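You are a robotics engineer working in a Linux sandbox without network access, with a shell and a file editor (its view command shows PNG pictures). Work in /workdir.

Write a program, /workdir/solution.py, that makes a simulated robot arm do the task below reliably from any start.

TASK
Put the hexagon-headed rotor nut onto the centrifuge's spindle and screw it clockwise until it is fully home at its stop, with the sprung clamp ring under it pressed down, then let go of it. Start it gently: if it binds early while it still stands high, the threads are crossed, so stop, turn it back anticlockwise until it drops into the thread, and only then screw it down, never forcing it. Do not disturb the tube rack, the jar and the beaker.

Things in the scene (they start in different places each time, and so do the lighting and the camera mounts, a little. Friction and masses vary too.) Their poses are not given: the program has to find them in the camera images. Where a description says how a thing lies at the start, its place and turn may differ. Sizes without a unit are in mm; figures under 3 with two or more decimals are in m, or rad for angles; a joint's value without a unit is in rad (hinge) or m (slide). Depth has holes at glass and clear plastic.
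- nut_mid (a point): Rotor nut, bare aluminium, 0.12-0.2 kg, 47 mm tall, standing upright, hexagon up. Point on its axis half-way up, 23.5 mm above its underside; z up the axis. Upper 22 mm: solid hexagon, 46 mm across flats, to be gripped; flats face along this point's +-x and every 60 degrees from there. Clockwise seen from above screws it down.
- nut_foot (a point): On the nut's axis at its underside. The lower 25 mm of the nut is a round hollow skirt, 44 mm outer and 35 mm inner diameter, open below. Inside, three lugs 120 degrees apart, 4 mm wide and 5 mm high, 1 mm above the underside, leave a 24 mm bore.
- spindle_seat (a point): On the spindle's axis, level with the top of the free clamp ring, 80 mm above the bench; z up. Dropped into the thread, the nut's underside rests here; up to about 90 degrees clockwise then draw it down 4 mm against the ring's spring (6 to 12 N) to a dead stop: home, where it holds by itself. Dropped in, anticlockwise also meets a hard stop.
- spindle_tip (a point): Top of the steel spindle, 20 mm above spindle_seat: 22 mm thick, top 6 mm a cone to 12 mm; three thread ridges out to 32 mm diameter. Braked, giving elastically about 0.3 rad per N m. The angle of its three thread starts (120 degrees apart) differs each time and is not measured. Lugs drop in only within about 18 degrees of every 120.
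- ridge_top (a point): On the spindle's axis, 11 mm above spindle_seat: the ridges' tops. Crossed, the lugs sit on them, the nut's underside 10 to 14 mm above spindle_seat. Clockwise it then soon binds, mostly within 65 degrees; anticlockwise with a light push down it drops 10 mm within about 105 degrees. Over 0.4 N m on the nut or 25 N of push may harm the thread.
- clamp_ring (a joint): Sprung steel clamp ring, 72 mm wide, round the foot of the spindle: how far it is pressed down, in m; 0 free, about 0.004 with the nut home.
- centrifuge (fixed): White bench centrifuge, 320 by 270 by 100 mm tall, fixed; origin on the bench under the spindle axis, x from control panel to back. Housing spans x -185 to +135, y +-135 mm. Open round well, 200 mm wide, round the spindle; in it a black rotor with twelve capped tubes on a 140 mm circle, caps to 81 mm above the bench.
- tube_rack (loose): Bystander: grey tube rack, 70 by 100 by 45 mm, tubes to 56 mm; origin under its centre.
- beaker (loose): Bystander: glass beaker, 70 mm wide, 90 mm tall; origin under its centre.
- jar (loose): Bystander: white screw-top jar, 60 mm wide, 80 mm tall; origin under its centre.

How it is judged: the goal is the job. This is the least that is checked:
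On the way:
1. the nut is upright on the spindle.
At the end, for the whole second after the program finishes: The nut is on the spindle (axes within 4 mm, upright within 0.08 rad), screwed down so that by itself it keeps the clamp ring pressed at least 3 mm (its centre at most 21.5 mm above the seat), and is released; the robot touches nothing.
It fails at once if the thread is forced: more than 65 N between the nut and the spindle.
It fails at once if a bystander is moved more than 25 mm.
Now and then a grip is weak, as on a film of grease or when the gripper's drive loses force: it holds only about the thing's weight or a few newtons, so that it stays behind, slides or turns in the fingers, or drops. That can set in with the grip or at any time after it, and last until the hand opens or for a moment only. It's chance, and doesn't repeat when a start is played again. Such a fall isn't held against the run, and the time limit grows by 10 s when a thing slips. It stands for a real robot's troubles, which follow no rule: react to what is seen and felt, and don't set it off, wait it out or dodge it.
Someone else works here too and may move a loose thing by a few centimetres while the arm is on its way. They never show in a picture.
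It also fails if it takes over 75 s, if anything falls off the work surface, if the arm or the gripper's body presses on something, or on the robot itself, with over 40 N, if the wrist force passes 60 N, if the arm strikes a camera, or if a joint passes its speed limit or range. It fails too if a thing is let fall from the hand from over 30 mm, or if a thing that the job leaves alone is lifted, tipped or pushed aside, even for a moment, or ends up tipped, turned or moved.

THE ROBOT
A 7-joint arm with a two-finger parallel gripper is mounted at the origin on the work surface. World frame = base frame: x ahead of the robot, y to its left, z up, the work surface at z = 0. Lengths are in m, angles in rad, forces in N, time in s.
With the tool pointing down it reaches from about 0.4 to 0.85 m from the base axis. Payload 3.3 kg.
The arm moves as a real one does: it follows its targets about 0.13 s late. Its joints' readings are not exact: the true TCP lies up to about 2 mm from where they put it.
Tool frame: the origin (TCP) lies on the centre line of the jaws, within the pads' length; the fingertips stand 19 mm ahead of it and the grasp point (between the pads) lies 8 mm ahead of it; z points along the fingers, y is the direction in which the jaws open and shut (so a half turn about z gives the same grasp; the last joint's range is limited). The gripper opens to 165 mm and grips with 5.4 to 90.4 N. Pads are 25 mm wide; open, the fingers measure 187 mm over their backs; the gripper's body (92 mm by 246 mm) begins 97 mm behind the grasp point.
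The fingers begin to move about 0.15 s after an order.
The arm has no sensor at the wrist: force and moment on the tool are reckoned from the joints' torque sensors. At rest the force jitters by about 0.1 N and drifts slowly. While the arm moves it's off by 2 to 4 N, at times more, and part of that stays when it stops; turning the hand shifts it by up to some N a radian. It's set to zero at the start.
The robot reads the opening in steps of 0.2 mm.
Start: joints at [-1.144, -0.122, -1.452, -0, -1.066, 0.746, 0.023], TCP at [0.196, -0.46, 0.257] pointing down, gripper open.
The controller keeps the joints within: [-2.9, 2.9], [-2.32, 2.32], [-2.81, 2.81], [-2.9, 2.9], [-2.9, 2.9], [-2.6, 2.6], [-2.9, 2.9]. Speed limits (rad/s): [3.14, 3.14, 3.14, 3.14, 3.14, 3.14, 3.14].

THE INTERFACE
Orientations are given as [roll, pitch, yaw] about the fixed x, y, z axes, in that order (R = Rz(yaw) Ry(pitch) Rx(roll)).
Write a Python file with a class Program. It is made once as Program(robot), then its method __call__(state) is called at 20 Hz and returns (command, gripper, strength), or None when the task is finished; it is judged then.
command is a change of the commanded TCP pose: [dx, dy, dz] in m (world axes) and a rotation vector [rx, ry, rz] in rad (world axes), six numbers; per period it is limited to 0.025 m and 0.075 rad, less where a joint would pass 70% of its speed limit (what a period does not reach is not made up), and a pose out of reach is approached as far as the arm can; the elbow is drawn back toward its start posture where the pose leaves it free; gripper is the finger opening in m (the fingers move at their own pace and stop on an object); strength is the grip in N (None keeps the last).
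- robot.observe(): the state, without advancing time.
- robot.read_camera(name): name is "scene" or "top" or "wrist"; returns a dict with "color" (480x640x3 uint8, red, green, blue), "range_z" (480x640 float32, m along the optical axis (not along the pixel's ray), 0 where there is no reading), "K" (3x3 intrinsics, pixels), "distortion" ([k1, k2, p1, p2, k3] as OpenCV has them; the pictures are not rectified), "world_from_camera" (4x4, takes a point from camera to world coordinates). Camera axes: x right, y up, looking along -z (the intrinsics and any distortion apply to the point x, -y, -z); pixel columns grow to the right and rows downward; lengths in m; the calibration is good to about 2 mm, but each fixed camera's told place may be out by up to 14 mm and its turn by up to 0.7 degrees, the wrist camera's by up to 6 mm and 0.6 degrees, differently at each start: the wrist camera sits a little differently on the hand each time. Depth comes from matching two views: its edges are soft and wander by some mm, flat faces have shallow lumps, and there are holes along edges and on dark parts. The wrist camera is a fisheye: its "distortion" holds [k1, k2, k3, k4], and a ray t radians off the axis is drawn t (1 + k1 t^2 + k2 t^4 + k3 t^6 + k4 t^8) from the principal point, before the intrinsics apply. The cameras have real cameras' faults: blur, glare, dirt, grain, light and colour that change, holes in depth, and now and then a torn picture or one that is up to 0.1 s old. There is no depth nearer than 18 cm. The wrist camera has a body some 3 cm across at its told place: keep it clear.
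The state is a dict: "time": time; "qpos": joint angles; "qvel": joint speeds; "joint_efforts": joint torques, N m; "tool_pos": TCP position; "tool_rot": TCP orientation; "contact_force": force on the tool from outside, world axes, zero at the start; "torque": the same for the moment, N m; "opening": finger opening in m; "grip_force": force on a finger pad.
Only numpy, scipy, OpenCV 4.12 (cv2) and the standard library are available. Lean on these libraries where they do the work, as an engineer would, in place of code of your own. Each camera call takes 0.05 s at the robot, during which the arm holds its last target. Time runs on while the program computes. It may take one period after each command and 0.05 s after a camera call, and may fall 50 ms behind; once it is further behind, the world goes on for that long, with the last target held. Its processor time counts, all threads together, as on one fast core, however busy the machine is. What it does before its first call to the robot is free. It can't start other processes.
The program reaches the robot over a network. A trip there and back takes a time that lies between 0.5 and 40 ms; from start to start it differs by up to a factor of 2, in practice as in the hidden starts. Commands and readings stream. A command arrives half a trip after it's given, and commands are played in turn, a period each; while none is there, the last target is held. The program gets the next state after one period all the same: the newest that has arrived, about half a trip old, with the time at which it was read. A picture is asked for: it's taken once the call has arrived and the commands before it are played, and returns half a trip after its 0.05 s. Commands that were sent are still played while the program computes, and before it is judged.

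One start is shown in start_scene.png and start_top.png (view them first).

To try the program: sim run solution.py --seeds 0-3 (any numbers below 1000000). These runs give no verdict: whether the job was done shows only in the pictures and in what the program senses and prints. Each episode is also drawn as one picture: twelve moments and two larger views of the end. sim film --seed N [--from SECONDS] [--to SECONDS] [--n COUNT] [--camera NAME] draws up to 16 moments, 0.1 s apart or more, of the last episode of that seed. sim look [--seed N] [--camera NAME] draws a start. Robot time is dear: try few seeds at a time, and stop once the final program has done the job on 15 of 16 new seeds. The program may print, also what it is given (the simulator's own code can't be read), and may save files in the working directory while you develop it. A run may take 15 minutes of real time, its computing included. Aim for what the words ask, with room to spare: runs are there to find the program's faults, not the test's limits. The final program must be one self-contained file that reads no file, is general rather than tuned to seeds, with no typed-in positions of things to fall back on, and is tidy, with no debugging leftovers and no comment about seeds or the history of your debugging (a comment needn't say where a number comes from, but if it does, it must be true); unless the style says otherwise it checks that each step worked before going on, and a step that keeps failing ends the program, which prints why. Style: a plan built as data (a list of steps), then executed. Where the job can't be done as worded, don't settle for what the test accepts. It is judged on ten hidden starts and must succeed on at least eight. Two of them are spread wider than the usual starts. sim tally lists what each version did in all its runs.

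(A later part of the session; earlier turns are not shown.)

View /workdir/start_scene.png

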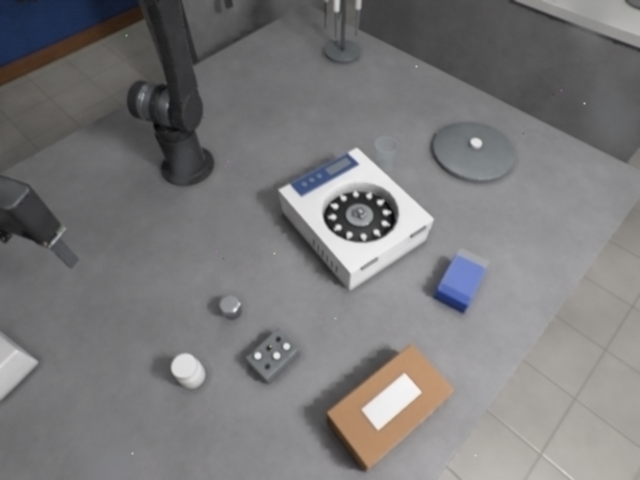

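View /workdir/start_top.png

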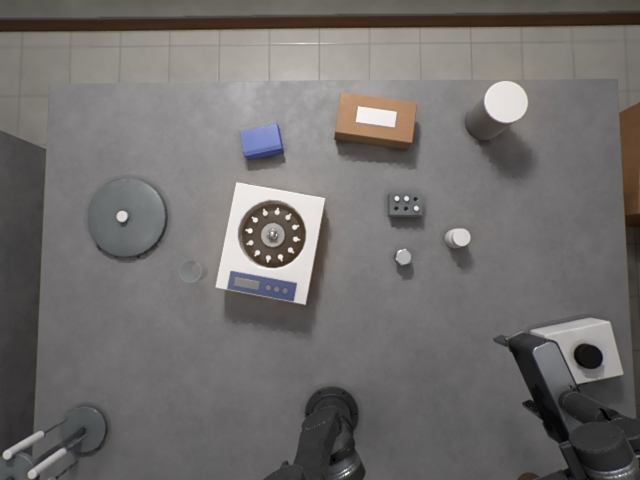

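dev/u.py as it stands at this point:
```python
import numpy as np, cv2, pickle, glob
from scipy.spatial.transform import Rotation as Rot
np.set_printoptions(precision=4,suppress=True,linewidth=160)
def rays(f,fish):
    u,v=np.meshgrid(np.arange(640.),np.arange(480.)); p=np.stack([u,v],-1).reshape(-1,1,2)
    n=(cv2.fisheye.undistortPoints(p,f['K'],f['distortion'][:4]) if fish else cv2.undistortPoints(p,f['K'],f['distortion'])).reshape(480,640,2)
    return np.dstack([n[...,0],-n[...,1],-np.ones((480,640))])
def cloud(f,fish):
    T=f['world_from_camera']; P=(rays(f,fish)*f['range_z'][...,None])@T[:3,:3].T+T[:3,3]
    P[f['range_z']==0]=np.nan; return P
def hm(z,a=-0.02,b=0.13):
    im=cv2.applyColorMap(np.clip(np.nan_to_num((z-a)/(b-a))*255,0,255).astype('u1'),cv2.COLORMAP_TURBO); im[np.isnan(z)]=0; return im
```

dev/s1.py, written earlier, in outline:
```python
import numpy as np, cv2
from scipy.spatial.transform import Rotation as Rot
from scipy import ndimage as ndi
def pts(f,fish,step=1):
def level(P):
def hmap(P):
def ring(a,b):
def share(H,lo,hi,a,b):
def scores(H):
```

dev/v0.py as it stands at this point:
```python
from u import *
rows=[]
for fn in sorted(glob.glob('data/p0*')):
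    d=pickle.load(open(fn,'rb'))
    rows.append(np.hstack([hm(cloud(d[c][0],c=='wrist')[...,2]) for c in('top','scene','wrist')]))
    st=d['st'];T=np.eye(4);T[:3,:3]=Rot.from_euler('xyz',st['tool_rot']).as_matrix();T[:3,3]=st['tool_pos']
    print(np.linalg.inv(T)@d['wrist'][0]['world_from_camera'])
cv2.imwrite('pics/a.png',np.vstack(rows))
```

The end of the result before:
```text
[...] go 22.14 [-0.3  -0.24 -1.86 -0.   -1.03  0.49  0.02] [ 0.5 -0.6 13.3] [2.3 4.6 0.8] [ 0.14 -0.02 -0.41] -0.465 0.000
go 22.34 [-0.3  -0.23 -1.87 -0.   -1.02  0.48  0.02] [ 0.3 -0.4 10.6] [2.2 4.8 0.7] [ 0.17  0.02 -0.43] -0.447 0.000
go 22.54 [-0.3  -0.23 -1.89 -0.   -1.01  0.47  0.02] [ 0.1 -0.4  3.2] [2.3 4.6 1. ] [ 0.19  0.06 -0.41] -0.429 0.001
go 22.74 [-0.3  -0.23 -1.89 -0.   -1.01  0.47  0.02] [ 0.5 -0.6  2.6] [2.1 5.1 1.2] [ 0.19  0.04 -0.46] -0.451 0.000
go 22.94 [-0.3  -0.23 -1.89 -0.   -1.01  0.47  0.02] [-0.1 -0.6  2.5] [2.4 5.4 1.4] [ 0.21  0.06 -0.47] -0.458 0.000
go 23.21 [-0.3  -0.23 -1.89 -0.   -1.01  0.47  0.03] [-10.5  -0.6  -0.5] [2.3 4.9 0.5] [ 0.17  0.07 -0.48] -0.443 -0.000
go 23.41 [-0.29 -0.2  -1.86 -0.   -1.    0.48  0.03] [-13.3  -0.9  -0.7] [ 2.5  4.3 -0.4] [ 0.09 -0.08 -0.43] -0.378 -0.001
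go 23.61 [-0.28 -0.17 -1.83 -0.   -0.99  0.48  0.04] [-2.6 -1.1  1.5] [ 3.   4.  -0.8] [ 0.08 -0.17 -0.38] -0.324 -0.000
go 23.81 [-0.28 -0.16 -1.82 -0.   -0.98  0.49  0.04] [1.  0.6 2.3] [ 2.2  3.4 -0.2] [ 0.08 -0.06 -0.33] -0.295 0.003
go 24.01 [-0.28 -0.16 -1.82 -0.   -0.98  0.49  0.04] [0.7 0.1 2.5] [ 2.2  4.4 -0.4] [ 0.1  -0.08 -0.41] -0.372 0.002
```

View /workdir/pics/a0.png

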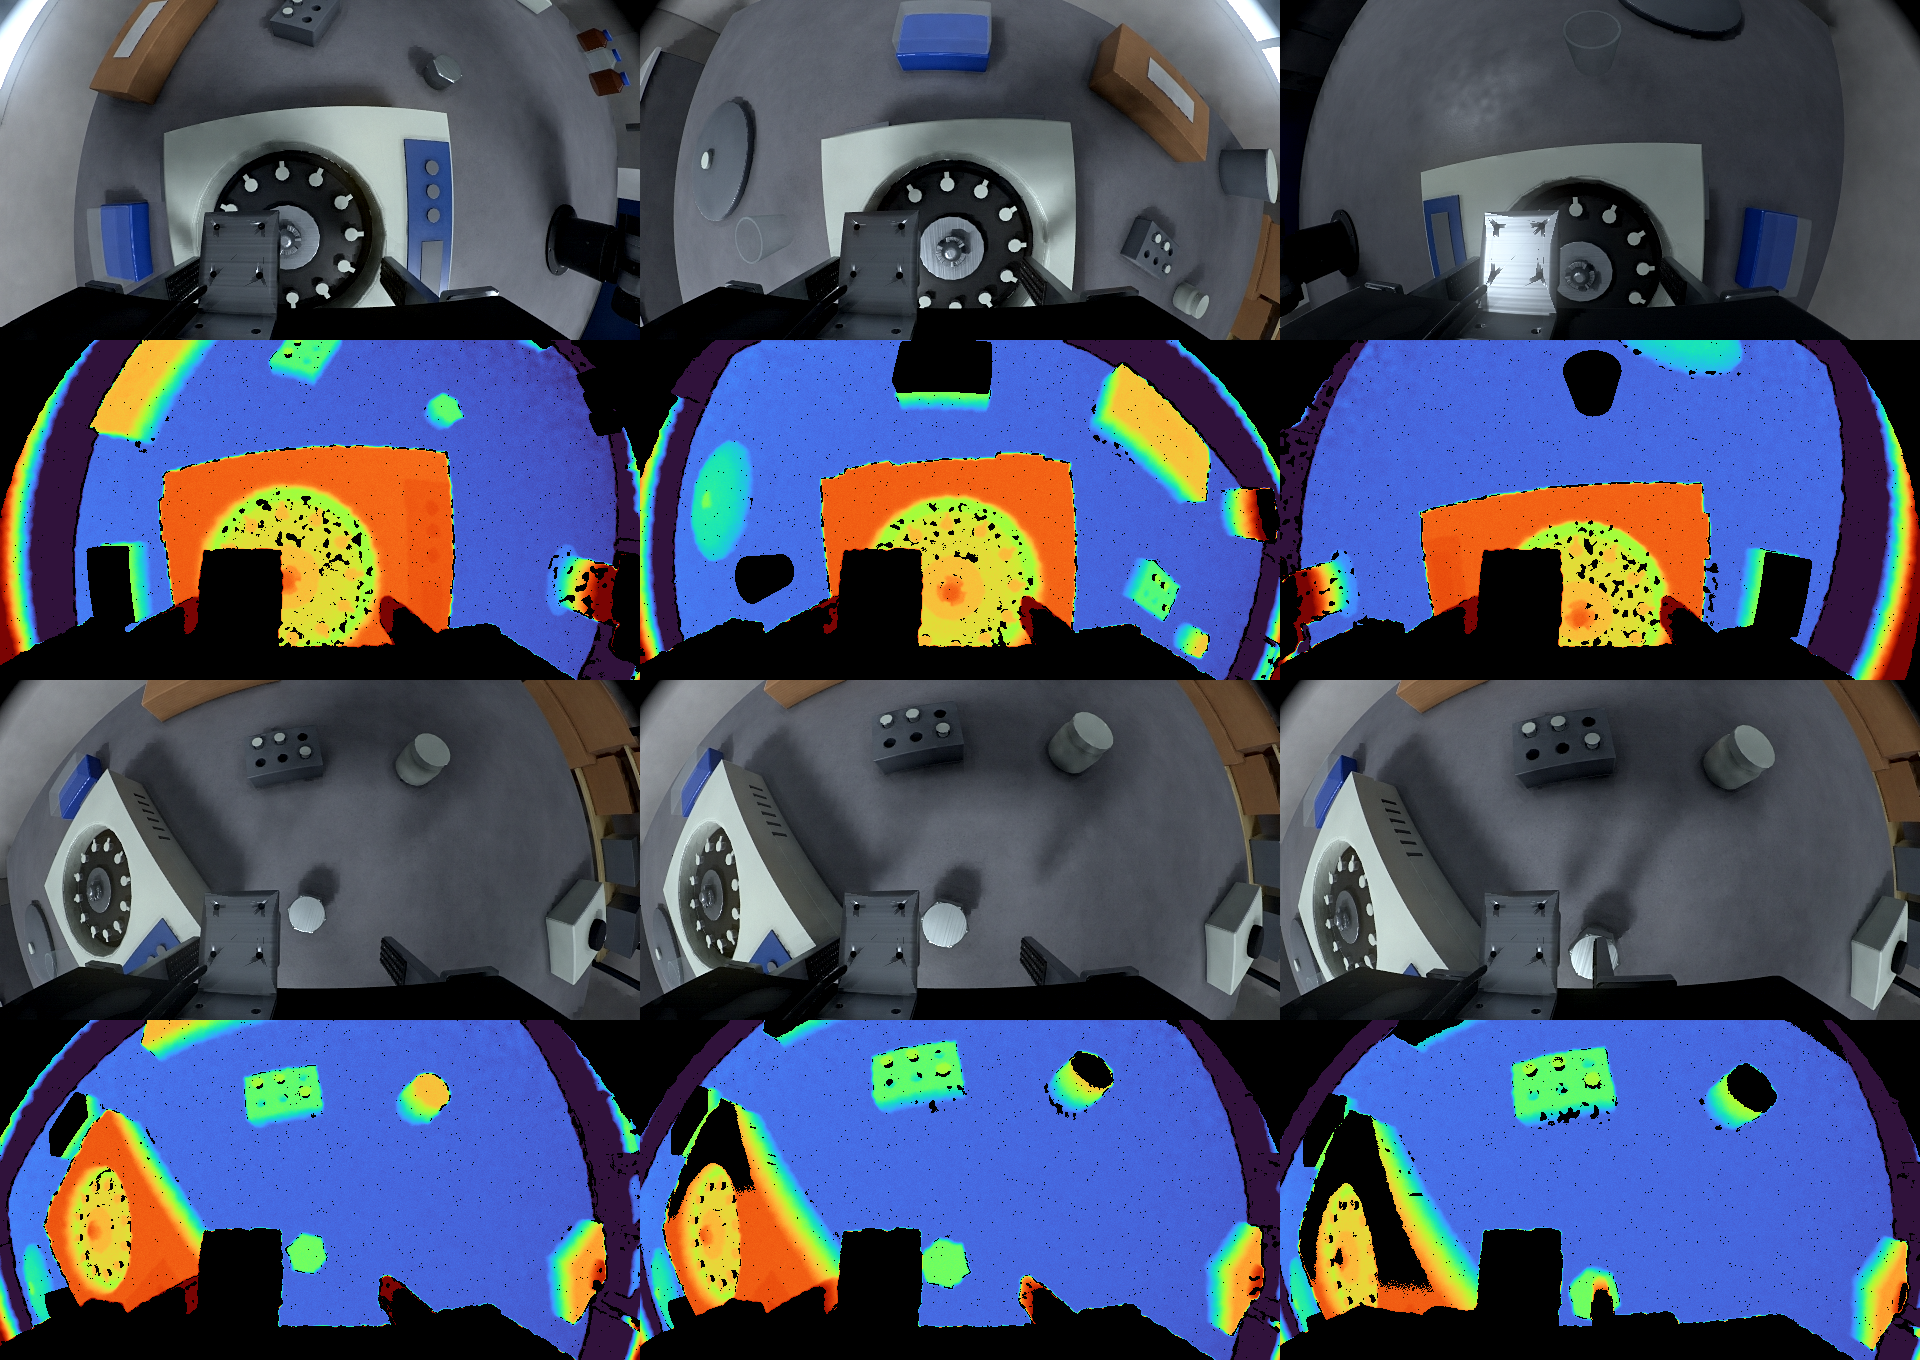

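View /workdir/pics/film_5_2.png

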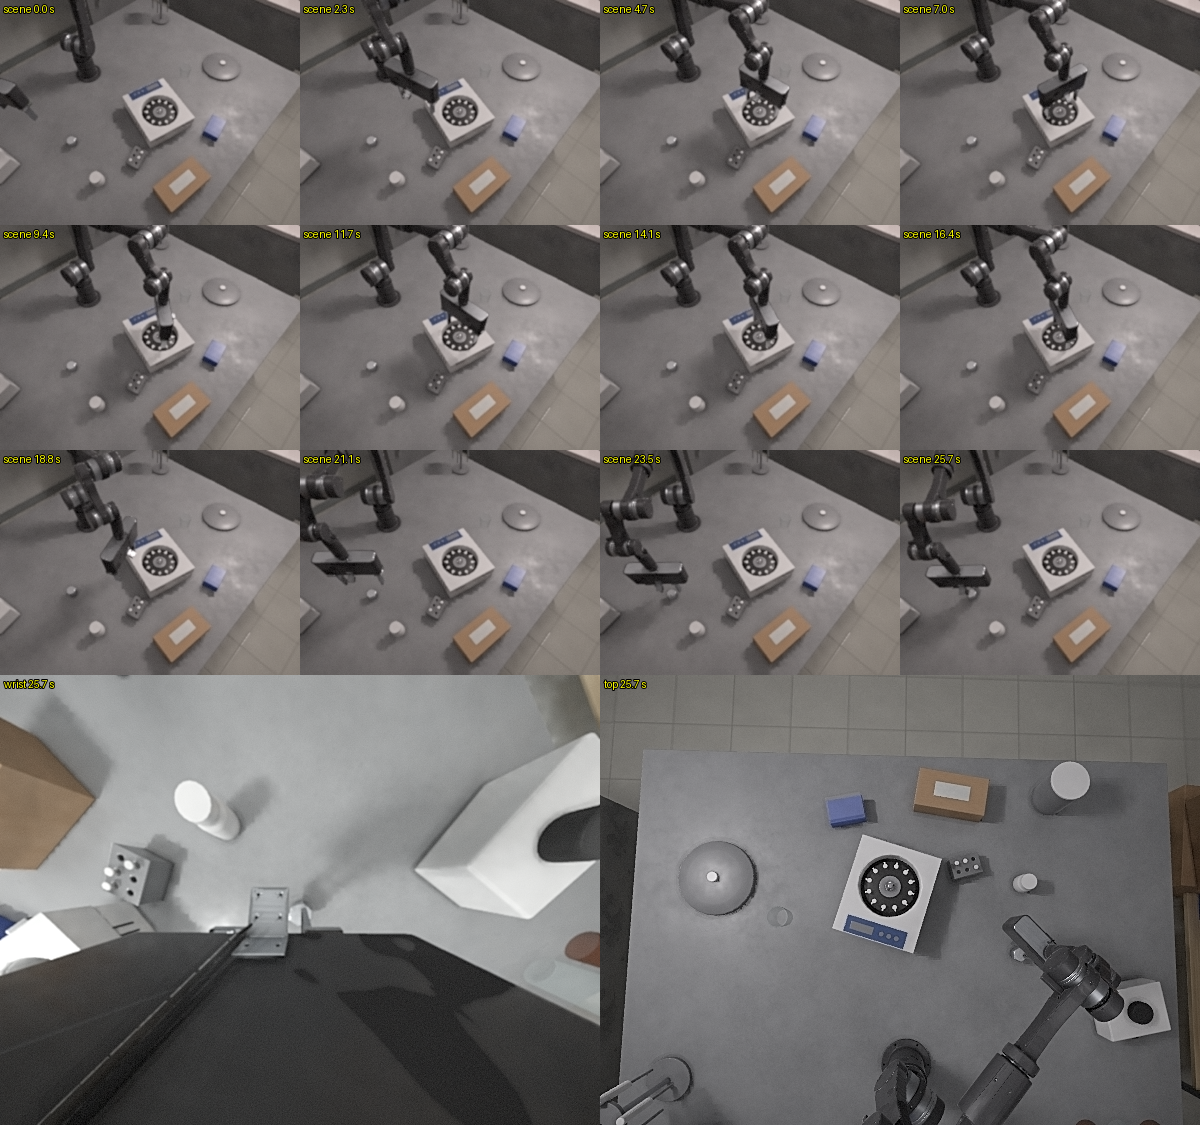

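```bash
cd /workdir; cat >> dev/u.py <<'E'
def plot(series,fn,W=1800,Hh=170,marks=None):
    """series: list of (title,t,[arrays])"""
    out=[];cols=[(0,0,220),(0,150,0),(220,0,0),(0,140,220),(160,0,160),(90,90,90),(150,150,0)]
    for title,t,ys in series:
        im=np.full((Hh,W,3),255,'u1');lo=min(np.nanmin(y) for y in ys);hi=max(np.nanmax(y) for y in ys)+1e-9
        X=lambda t_:60+(t_-t[0])/(t[-1]-t[0])*(W-70);Y=lambda y:Hh-15-(y-lo)/(hi-lo)*(Hh-25)
        st=10**np.floor(np.log10((hi-lo)/2));st*=(2 if (hi-lo)/st>8 else 1)
        for g in np.arange(np.ceil(lo/st),hi/st)*st:
            cv2.line(im,(60,int(Y(g))),(W,int(Y(g))),(225,)*3);cv2.putText(im,'%.3g'%g,(2,int(Y(g))+4),0,0.4,(0,0,0))
        for g in np.arange(np.ceil(t[0]),t[-1]):
            cv2.line(im,(int(X(g)),0),(int(X(g)),Hh-12),(225,)*3);cv2.putText(im,'%d'%g,(int(X(g))-5,Hh-2),0,0.35,(0,0,0))
        for y,c in zip(ys,cols): cv2.polylines(im,[np.c_[X(t),Y(y)].astype('i4')],False,c,1,cv2.LINE_AA)
        for k,(tm,n) in enumerate(marks or []):
            if t[0]<=tm<=t[-1]:
                cv2.line(im,(int(X(tm)),0),(int(X(tm)),Hh),(0,0,0))
                if not out: cv2.putText(im,n,(int(X(tm))+2,28+12*(k%4)),0,0.4,(0,0,0))
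        cv2.putText(im,title,(70,12),0,0.5,(0,0,0));out.append(im)
    cv2.imwrite(fn,np.vstack(out))
E
cat > dev/v3.py <<'E'
from u import *
S=[]
for k,fn in enumerate(sorted(glob.glob('data/p1*'))):
    log,fr=pickle.load(open(fn,'rb'))
    g=lambda n:np.array([l[1][n] for l in log])
    t=g('time');F=g('contact_force');T=g('torque');R=Rot.from_euler('xyz',g('tool_rot'));E=g('joint_efforts');q=g('qpos')
    Ft=R.inv().apply(F);Tt=R.inv().apply(T)
    S+=[('F',t,F.T),('Ftool',t,Ft.T),('T, e7',t,list(T.T)+[E[:,6]]),('q7',t,[q[:,6]])]
    for nm,A,B in (('world',F,T),('tool',Ft,Tt)):
        c=np.linalg.lstsq(A,B,rcond=None)[0];print(nm,c.T,(A@c-B).std(0),B.std(0))
        dA,dB=np.diff(A,axis=0),np.diff(B,axis=0);c=np.linalg.lstsq(dA,dB,rcond=None)[0];print('d',nm,c.T,(dA@c-dB).std(0),dB.std(0))
plot(S,'pics/a.png')
E
python3 dev/v3.py
```

View /workdir/pics/a.png

```text
world [[ 0.0038  0.026   0.0249]
 [-0.0201  0.0016  0.0407]
 [-0.0382 -0.0709 -0.0044]] [0.0513 0.0285 0.0719] [0.0919 0.0582 0.2637]
d world [[-0.002   0.0307  0.0183]
 [-0.027  -0.0001  0.0364]
 [-0.0098 -0.0415 -0.0007]] [0.0389 0.0223 0.0438] [0.0448 0.0353 0.0517]
tool [[-0.0006 -0.0258  0.0235]
 [ 0.0257  0.0029 -0.0791]
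 [-0.0238  0.0805  0.0003]] [0.0142 0.0242 0.0146] [0.0661 0.1405 0.2638]
d tool [[ 0.0002 -0.0261  0.0204]
 [ 0.0264 -0.0015 -0.0739]
 [-0.0213  0.078  -0.0011]] [0.0138 0.0161 0.015 ] [0.0244 0.0516 0.0517]
world [[ 0.0025 -0.0401  0.0375]
 [ 0.0445  0.0046  0.0042]
 [ 0.03    0.0116 -0.0093]] [0.0326 0.0566 0.0628] [0.0834 0.0724 0.062 ]
d world [[ 0.0086 -0.0347  0.0344]
 [ 0.0323 -0.0062 -0.0071]
 [-0.0327  0.0135  0.0001]] [0.0277 0.0438 0.0436] [0.0435 0.0493 0.0499]
tool [[ 0.0016  0.0397  0.0712]
 [-0.0457  0.0001  0.0058]
 [-0.0749 -0.0094 -0.0004]] [0.0338 0.0223 0.0139] [0.0972 0.0379 0.062 ]
d tool [[ 0.001   0.0287  0.0682]
 [-0.0378  0.0008  0.0083]
 [-0.0735 -0.0063  0.0012]] [0.0313 0.0144 0.0124] [0.0589 0.029  0.0499]
```

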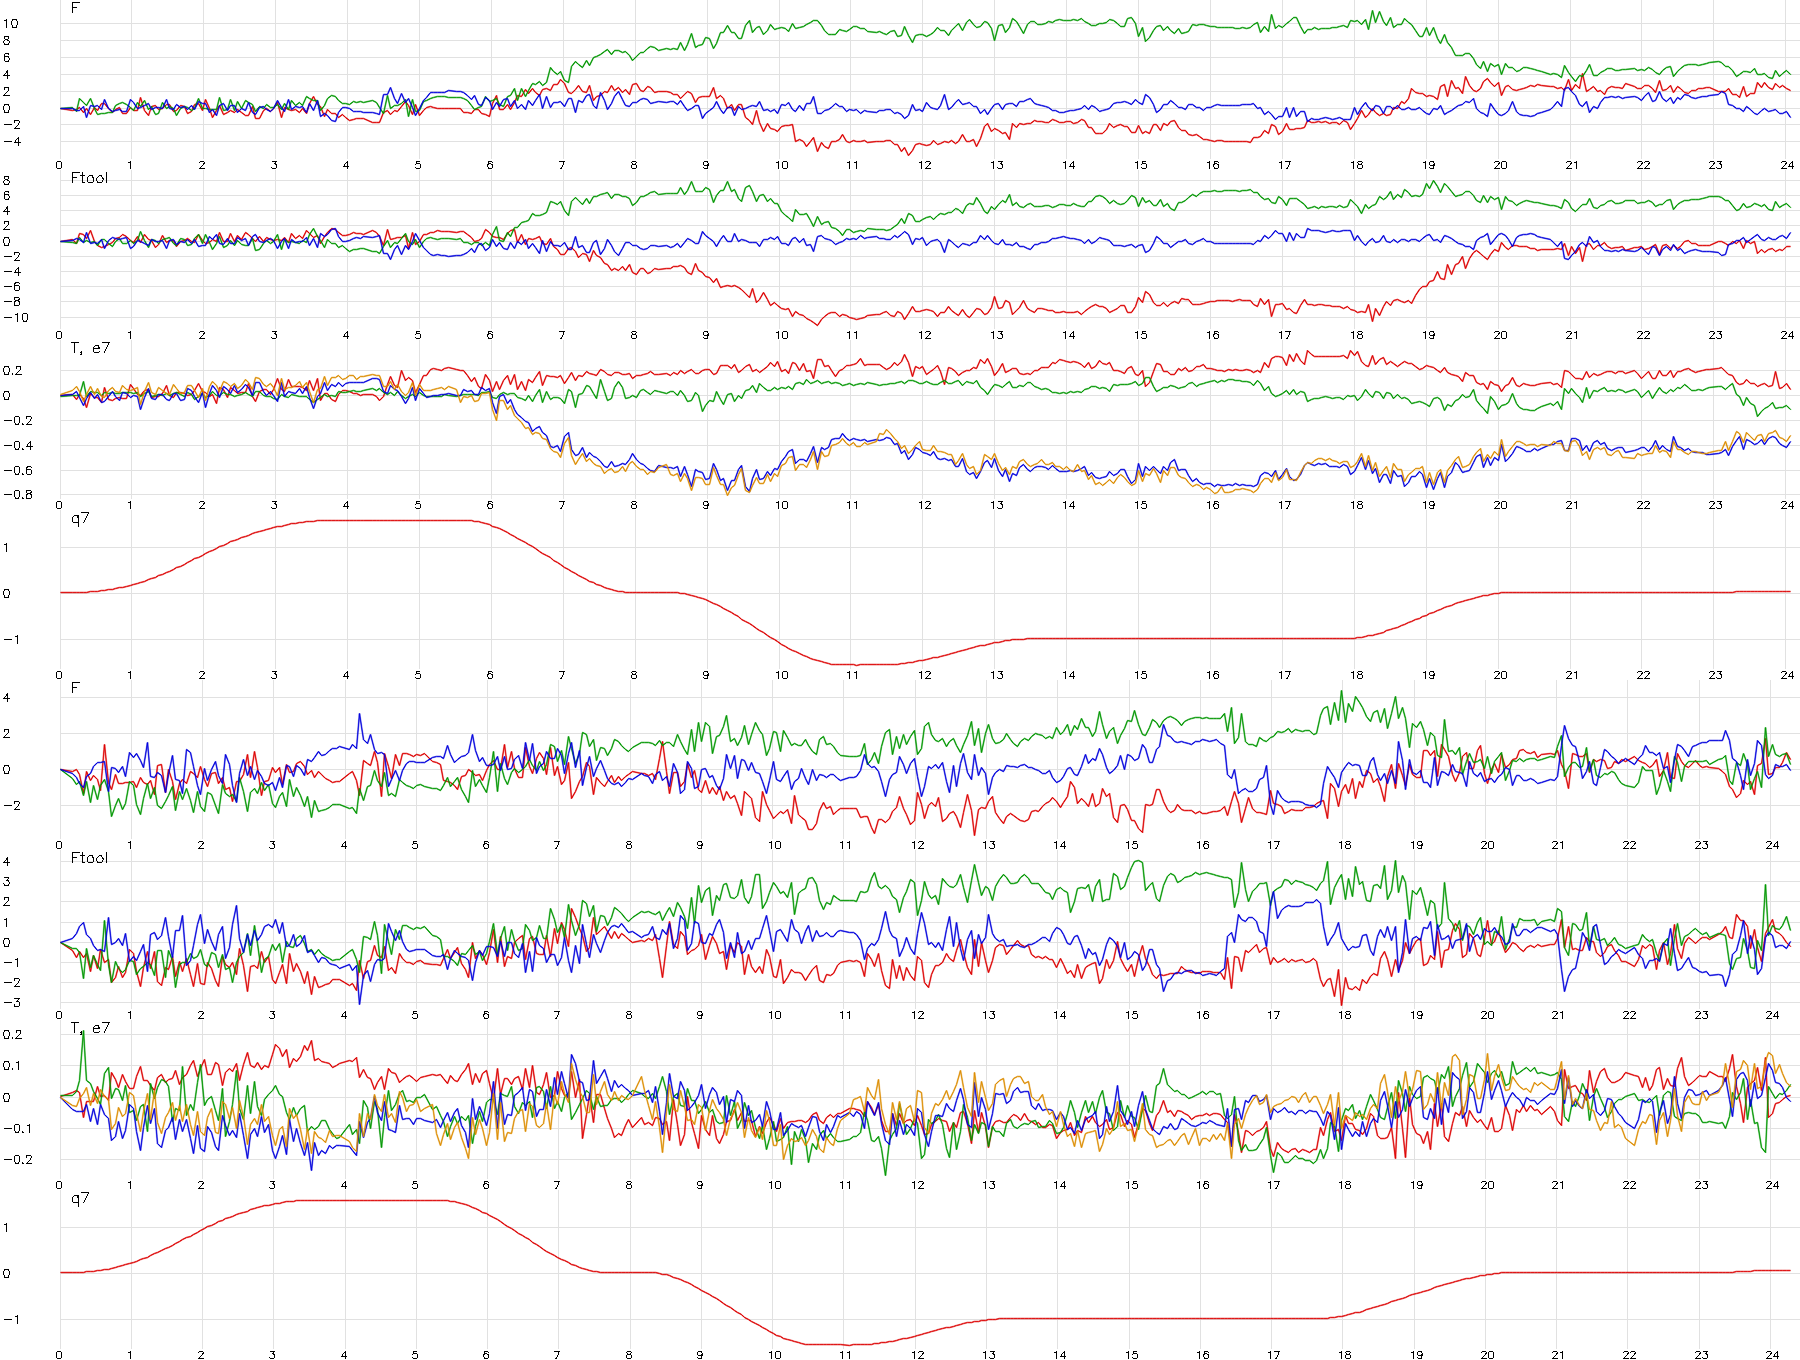

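```bash
cd /workdir; cat >> dev/u.py <<'E'
def ortho(f,c,z,half,res,img=None):
    g=np.arange(-half,half+res/2,res);X,Y=np.meshgrid(c[0]+g,c[1]+g,indexing='ij')
    T=f['world_from_camera'];P=(np.stack([X,Y,np.full_like(X,z)],-1).reshape(-1,3)-T[:3,3])@T[:3,:3]
    n=np.c_[P[:,0],-P[:,1]]/-P[:,2:]
    uv=cv2.fisheye.distortPoints(n.reshape(-1,1,2),f['K'],f['distortion'][:4]).reshape(len(g),len(g),2).astype('f4')
    return cv2.remap(f['color'][...,::-1] if img is None else img,uv,None,cv2.INTER_CUBIC if img is None else cv2.INTER_NEAREST)
E
cat > dev/v4.py <<'E'
from u import *
from s1 import *
rows=[]
for k,fn in enumerate(sorted(glob.glob('data/p1*'))):
    log,fr=pickle.load(open(fn,'rb'));r=[];r2=[]
    for n,s,f in fr[1:7]:
        P,c=level(pts(f,True,2));print(n,c,c[:2]@s['tool_pos'][:2]+c[2])
        z,half=(0.08,0.11) if n[0]=='w' else (0.047,0.055)
        r.append(ortho(f,s['tool_pos'],z,half,half/160));r2.append(ortho(f,s['tool_pos'],z,half,half/160,hm(cloud(f,True)[...,2],*((0.05,0.11) if n[0]=='w' else (-0.01,0.06)))))
    rows+=[np.hstack(r),np.hstack(r2)]
cv2.imwrite('pics/a.png',np.vstack(rows))
E
python3 dev/v4.py
```

View /workdir/pics/a.png

```text
w1 [ 0.0057  0.0063 -0.0055] -0.00127236916559882
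w2 [ 0.0002  0.0048 -0.0021] -0.0012407538722714934
w3 [ 0.0017 -0.0009 -0.002 ] -0.0012386641138354324
n0 [ 0.0025  0.0045 -0.0017] -0.0012764439097978793
n1 [ 0.0029  0.0041 -0.0019] -0.0012273865978735623
n2 [ 0.0027  0.0042 -0.0017] -0.0011339563368851773
w1 [ 0.0003  0.0018 -0.0024] -0.0020481331833334163
w2 [ 0.0044 -0.0016 -0.0046] -0.0020326076547942497
w3 [ 0.0076  0.0024 -0.0069] -0.0020845622522979125
n0 [ 0.0015 -0.0037 -0.004 ] -0.0020651158241221375
n1 [ 0.0013 -0.0037 -0.004 ] -0.0021245580804941807
n2 [ 0.0015 -0.0042 -0.0043] -0.0021720328872759653
```

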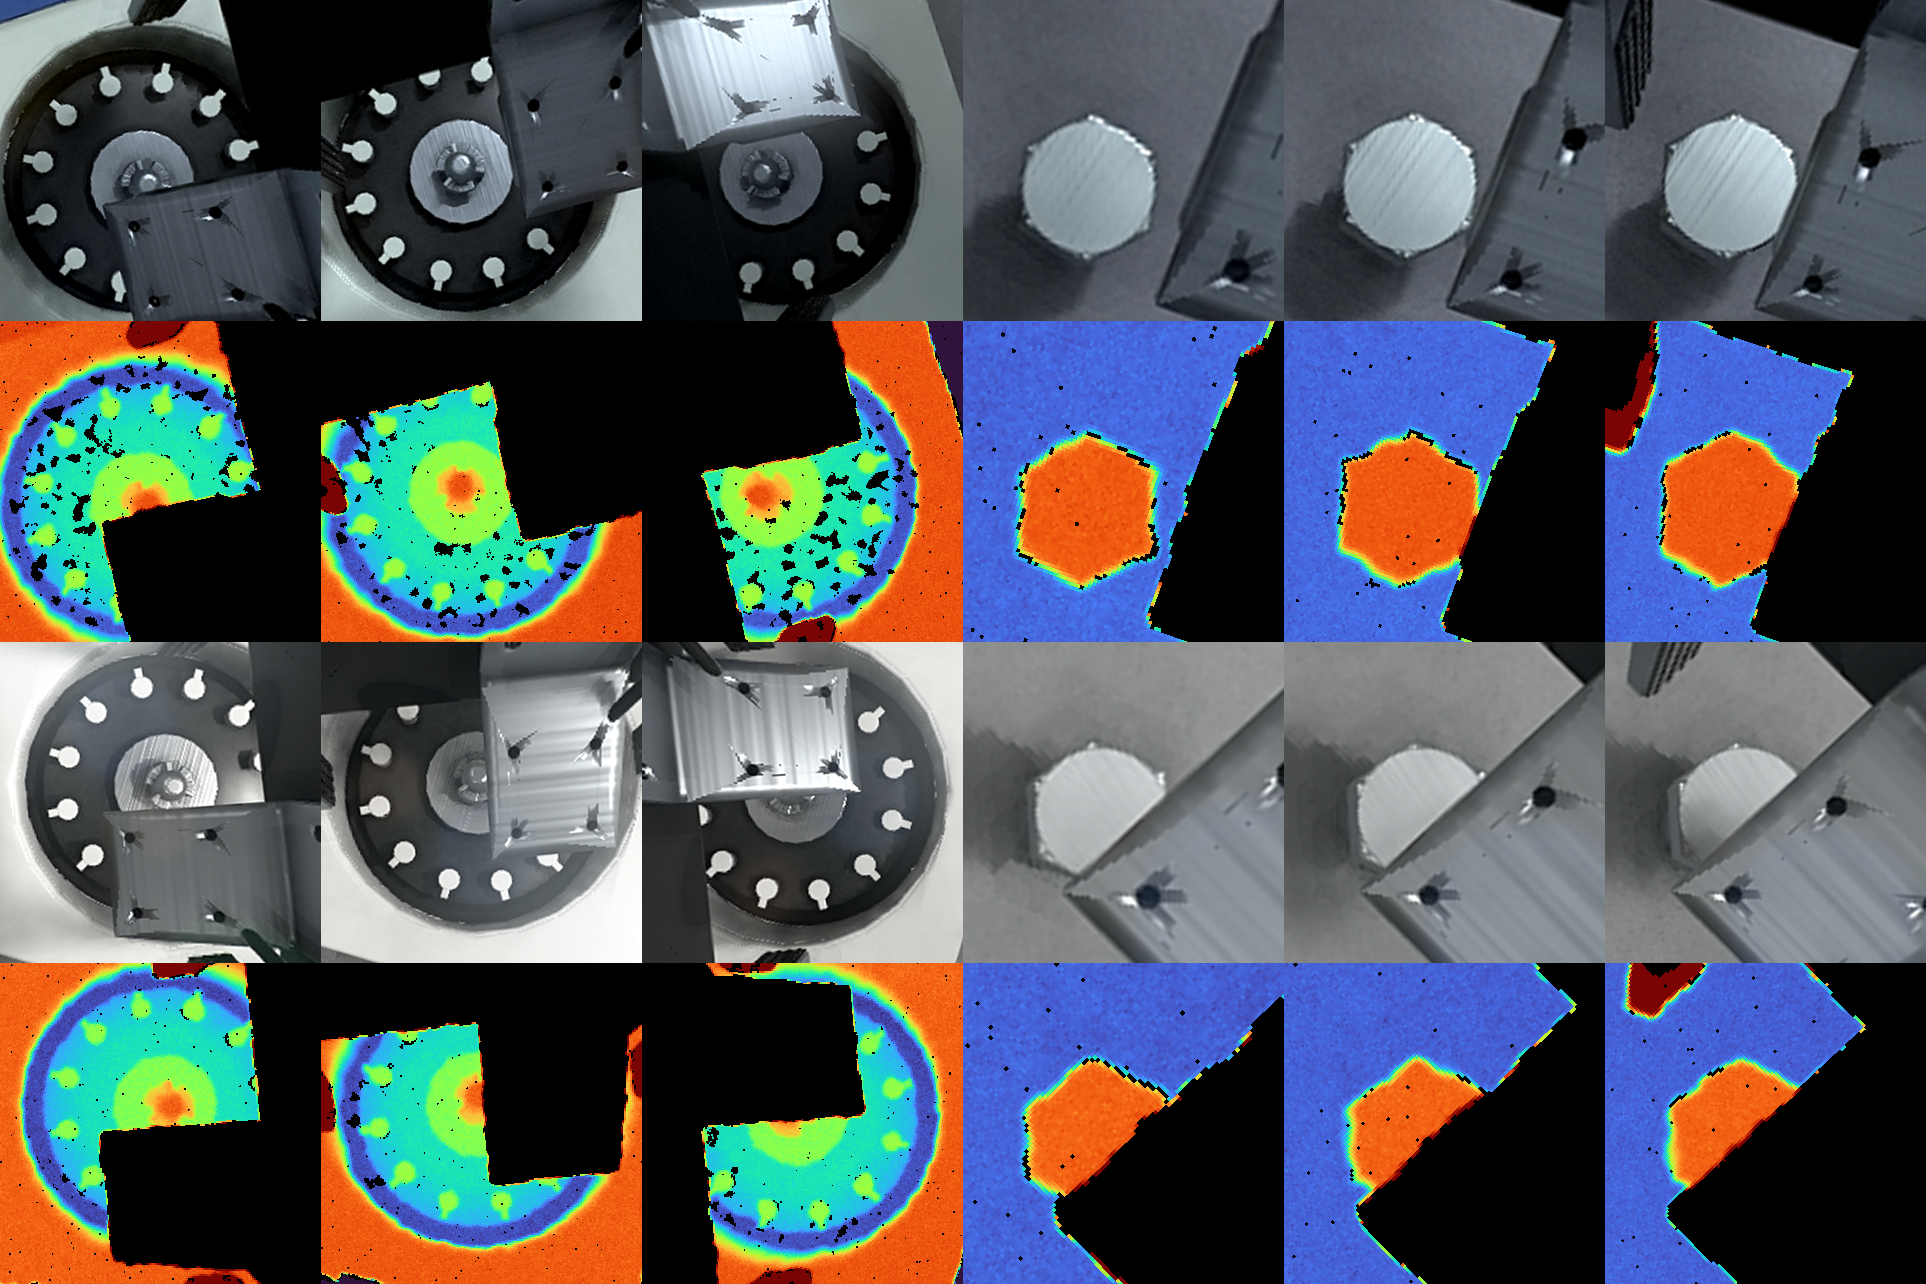

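```bash
cd /workdir; cat > dev/base.py <<'E'
import cv2
import numpy as np
from scipy import ndimage, optimize
from scipy.spatial.transform import Rotation

cv2.setNumThreads(1)
DT = 0.05
NUT_HEIGHT = 0.047
NUT_FLATS = 0.046
SEAT_Z = 0.080
CAP_Z = 0.081
CAP_CIRCLE = 0.070
GRIP_Z = 0.043
VIEW = np.array([-0.065, -0.035, 0.07])

def down(yaw):
    return Rotation.from_euler("xyz", [np.pi, 0.0, yaw])

def wrap(a, period=2*np.pi):
    return (a + period/2) % period - period/2

class Picture:
    def __init__(self, frame, fisheye, stride=2):
        self.frame, self.fisheye = frame, fisheye
        self.K, self.D = frame["K"], np.asarray(frame["distortion"], float)
        self.R, self.eye = frame["world_from_camera"][:3, :3], frame["world_from_camera"][:3, 3]
    def unproject(self, u, v):
        z = self.frame["range_z"][v, u]
        pix = np.stack([u, v], -1).astype(float).reshape(-1, 1, 2)
        n = (cv2.fisheye.undistortPoints(pix, self.K, self.D[:4]) if self.fisheye else cv2.undistortPoints(pix, self.K, self.D)).reshape(-1, 2)
        P = (np.c_[n[:, 0], -n[:, 1], -np.ones(len(n))] * z.reshape(-1, 1)) @ self.R.T + self.eye
        P[z.ravel() <= 0] = np.nan
        return P
    def cloud(self, stride):
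        v, u = np.mgrid[0:480:stride, 0:640:stride]
        P = self.unproject(u.ravel(), v.ravel())
        return P[np.isfinite(P[:, 2])]
    def bench(self):
        Q = self.cloud(6)
        Q = Q[(np.abs(Q[:, 2]) < 0.05) & (np.hypot(*(Q[:, :2]-self.eye[:2]).T) < 0.5)]
        A = np.c_[Q[:, :2], np.ones(len(Q))]; c = np.array([0, 0, np.median(Q[:, 2])])
        for tol in (0.025, 0.012, 0.006, 0.004):
            k = np.abs(A@c-Q[:, 2]) < tol; c = np.linalg.lstsq(A[k], Q[k, 2], rcond=None)[0]
        return c
    def plan(self, centre, z, half, cell):
        g = np.arange(-half, half+cell/2, cell)
        X, Y = np.meshgrid(centre[0]+g, centre[1]+g, indexing="ij")
        P = (np.c_[X.ravel(), Y.ravel(), np.full(X.size, z)]-self.eye) @ self.R
        n = np.c_[P[:, 0], -P[:, 1]]/-P[:, 2:]
        uv = cv2.fisheye.distortPoints(n.reshape(-1, 1, 2), self.K, self.D[:4]).reshape(*X.shape, 2).astype("f4")
        return np.dstack([X, Y]), uv

def disc(r, cell, inner=-1):
    n = int(r/cell)+1; d = np.hypot(*np.mgrid[-n:n+1, -n:n+1])*cell
    k = ((d <= r) & (d > inner)).astype("f4"); return k/k.sum()

def find_caps(pic, guess):
    c = pic.bench(); z0 = c@[*guess, 1]
    cell = 0.001
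    xy, uv = pic.plan(guess, CAP_Z+z0, 0.115, cell)
    grey = cv2.remap(cv2.cvtColor(pic.frame["color"], cv2.COLOR_RGB2GRAY).astype("f4"), uv, None, cv2.INTER_LINEAR)
    inner, outer = cv2.filter2D(grey, -1, disc(0.0065, cell)), cv2.filter2D(grey, -1, disc(0.013, cell, 0.009))
    blob = (inner-outer)/(inner+outer+10)
    peaks = np.argwhere((blob == ndimage.maximum_filter(blob, 15)) & (blob > 0.2))
    caps = []
    for i, j in peaks:
        if min(i, j) < 12 or max(i, j) > len(grey)-13: continue
        patch = grey[i-12:i+13, j-12:j+13]
        mask = cv2.resize(patch, None, fx=4, fy=4, interpolation=cv2.INTER_CUBIC) > (inner[i, j]+np.percentile(patch, 30))/2
        mask = cv2.morphologyEx(mask.astype("u1"), cv2.MORPH_OPEN, cv2.getStructuringElement(cv2.MORPH_ELLIPSE, (37, 37)))
        area = mask.sum()*(cell/4)**2
        if 1.2e-4 < area < 2.3e-4:
            caps.append(xy[i, j]+(np.argwhere(mask).mean(0)-49.5)*cell/4)
    caps = np.array(caps)
    if len(caps) < 5: return None
    votes = (np.abs(np.linalg.norm(xy[::2, ::2, None]-caps, axis=-1)-CAP_CIRCLE) < 0.003).sum(-1)
    c0 = xy[::2, ::2].reshape(-1, 2)[votes.argmax()]
    caps = caps[np.abs(np.linalg.norm(caps-c0, axis=1)-CAP_CIRCLE) < 0.005]
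    if len(caps) < 5: return None
    ang = np.arctan2(*(caps-c0).T[::-1]); ph = np.angle(np.exp(12j*ang).sum())/12
    slot = np.round((ang-ph)/(np.pi/6))*np.pi/6
    def res(p):
        return (p[:2]+p[2]*np.c_[np.cos(slot+p[3]), np.sin(slot+p[3])]-caps).ravel()
    f = optimize.least_squares(res, [*c0, CAP_CIRCLE, ph], loss="soft_l1", f_scale=0.0004)
    return f.x[:2], f.x[2], len(caps), f.fun.std(), z0

def find_hex(pic, guess, top):
    c = pic.bench(); z0 = c@[*guess, 1]
    cell = 0.001
    xy, uv = pic.plan(guess, top+z0, 0.07, cell)
    u, v = np.clip(np.rint(uv), 0, [639, 479]).astype(int).reshape(-1, 2).T
    h = pic.unproject(u, v)[:, 2].reshape(xy.shape[:2])-z0
    on, off = np.abs(h-top) < 0.012, h < top-0.012
    sign = on.astype("f4")-off
    best = (-1e9,)
    g = np.mgrid[-34:35, -34:35].transpose(1, 2, 0)*cell
    def hexd(d, yaw):
        a = yaw+np.arange(3)*np.pi/3
        return np.abs(d@np.array([np.cos(a), np.sin(a)])).max(-1)
    for yaw in np.arange(6)*np.pi/18:
        d = hexd(g, yaw)-NUT_FLATS/2
        k = ((d < 0).astype("f4")-((d >= 0) & (d < 0.007)))
        s = cv2.filter2D(sign, -1, k.astype("f4")/np.abs(k).sum(), borderType=cv2.BORDER_CONSTANT)
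        if s.max() > best[0]: best = (s.max(), *xy.reshape(-1, 2)[s.argmax()], yaw)
    near = (np.abs(hexd(xy-best[1:3], best[3])-NUT_FLATS/2) < 0.006) & (sign != 0)
    if near.sum() < 100: return None
    f = optimize.least_squares(lambda p: np.tanh((p[3]-hexd(xy[near]-p[:2], p[2]))/0.002)-sign[near], [*best[1:], NUT_FLATS/2], x_scale=[.001, .001, .05, .001])
    ztop = np.nanmedian(h[np.linalg.norm(xy-f.x[:2], axis=-1) < 0.016])
    return f.x[:2], f.x[2], f.x[3], best[0], ztop
E
cat > dev/v5.py <<'E'
from u import *
from base import *
import time
for k,fn in enumerate(sorted(glob.glob('data/p1*'))):
    log,fr=pickle.load(open(fn,'rb'))
    for n,s,f in fr[:7]:
        t=time.time();p=Picture(f,True)
        print(n,find_caps(p,s['tool_pos'][:2]) if n[0]=='w' else find_hex(p,s['tool_pos'][:2],0.047),round(time.time()-t,3))
E
python3 dev/v5.py | sed 's/np.float..//g'
```

```text
w0 (array([0.5881, 0.1415]), (0.07028192234795691), 9, (0.0003148698458373248), (-0.001460334039775647)) 0.048
w1 (array([0.5877, 0.1412]), (0.0702206939356179), 8, (6.819673131852326e-05), (-0.0012567136066718295)) 0.041
w2 (array([0.5799, 0.1398]), (0.0701248531156454), 8, (6.157759702309623e-05), (-0.0011859364516236)) 0.033
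w3 (array([0.5812, 0.1321]), (0.07002865259612019), 7, (0.00615692834772332), (-0.0012791905647622256)) 0.03
n0 (array([ 0.4299, -0.1547]), (0.5094776520389813), (0.022679117344667914), (0.9048525), (0.04768790741831748)) 0.037
n1 (array([ 0.4299, -0.1548]), (0.4470655377156481), (0.022984935692240634), (0.84866947), (0.047743441432686044)) 0.028
n2 (array([ 0.4298, -0.1548]), (0.43357754540558097), (0.02319910918661113), (0.8125595), (0.04769953511922448)) 0.026
w0 (array([0.593 , 0.0695]), (0.0699742956780924), 8, (3.390642999748539e-05), (-0.00202483586718262)) 0.028
w1 (array([0.593 , 0.0694]), (0.0699001353347633), 7, (5.998113719450489e-05), (-0.0020479433072438233)) 0.029
w2 (array([0.5904, 0.0629]), (0.06981302990023036), 5, (6.293070215673186e-05), (-0.002038974644211803)) 0.027
w3 (array([0.5969, 0.0603]), (0.06986846036356349), 7, (4.994358082423376e-05), (-0.0020679260940732)) 0.03
n0 (array([ 0.3736, -0.3785]), (0.5934657139522372), (0.023515161897534477), (0.6048208), (0.04765311239310042)) 0.023
n1 (array([ 0.3727, -0.378 ]), (0.5898319646231713), (0.023211667935853095), (0.53250873), (0.04761438371598001)) 0.025
n2 (array([ 0.3734, -0.378 ]), (0.5698202145035468), (0.023792720913802894), (0.5061846), (0.047720998412370395)) 0.023
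```

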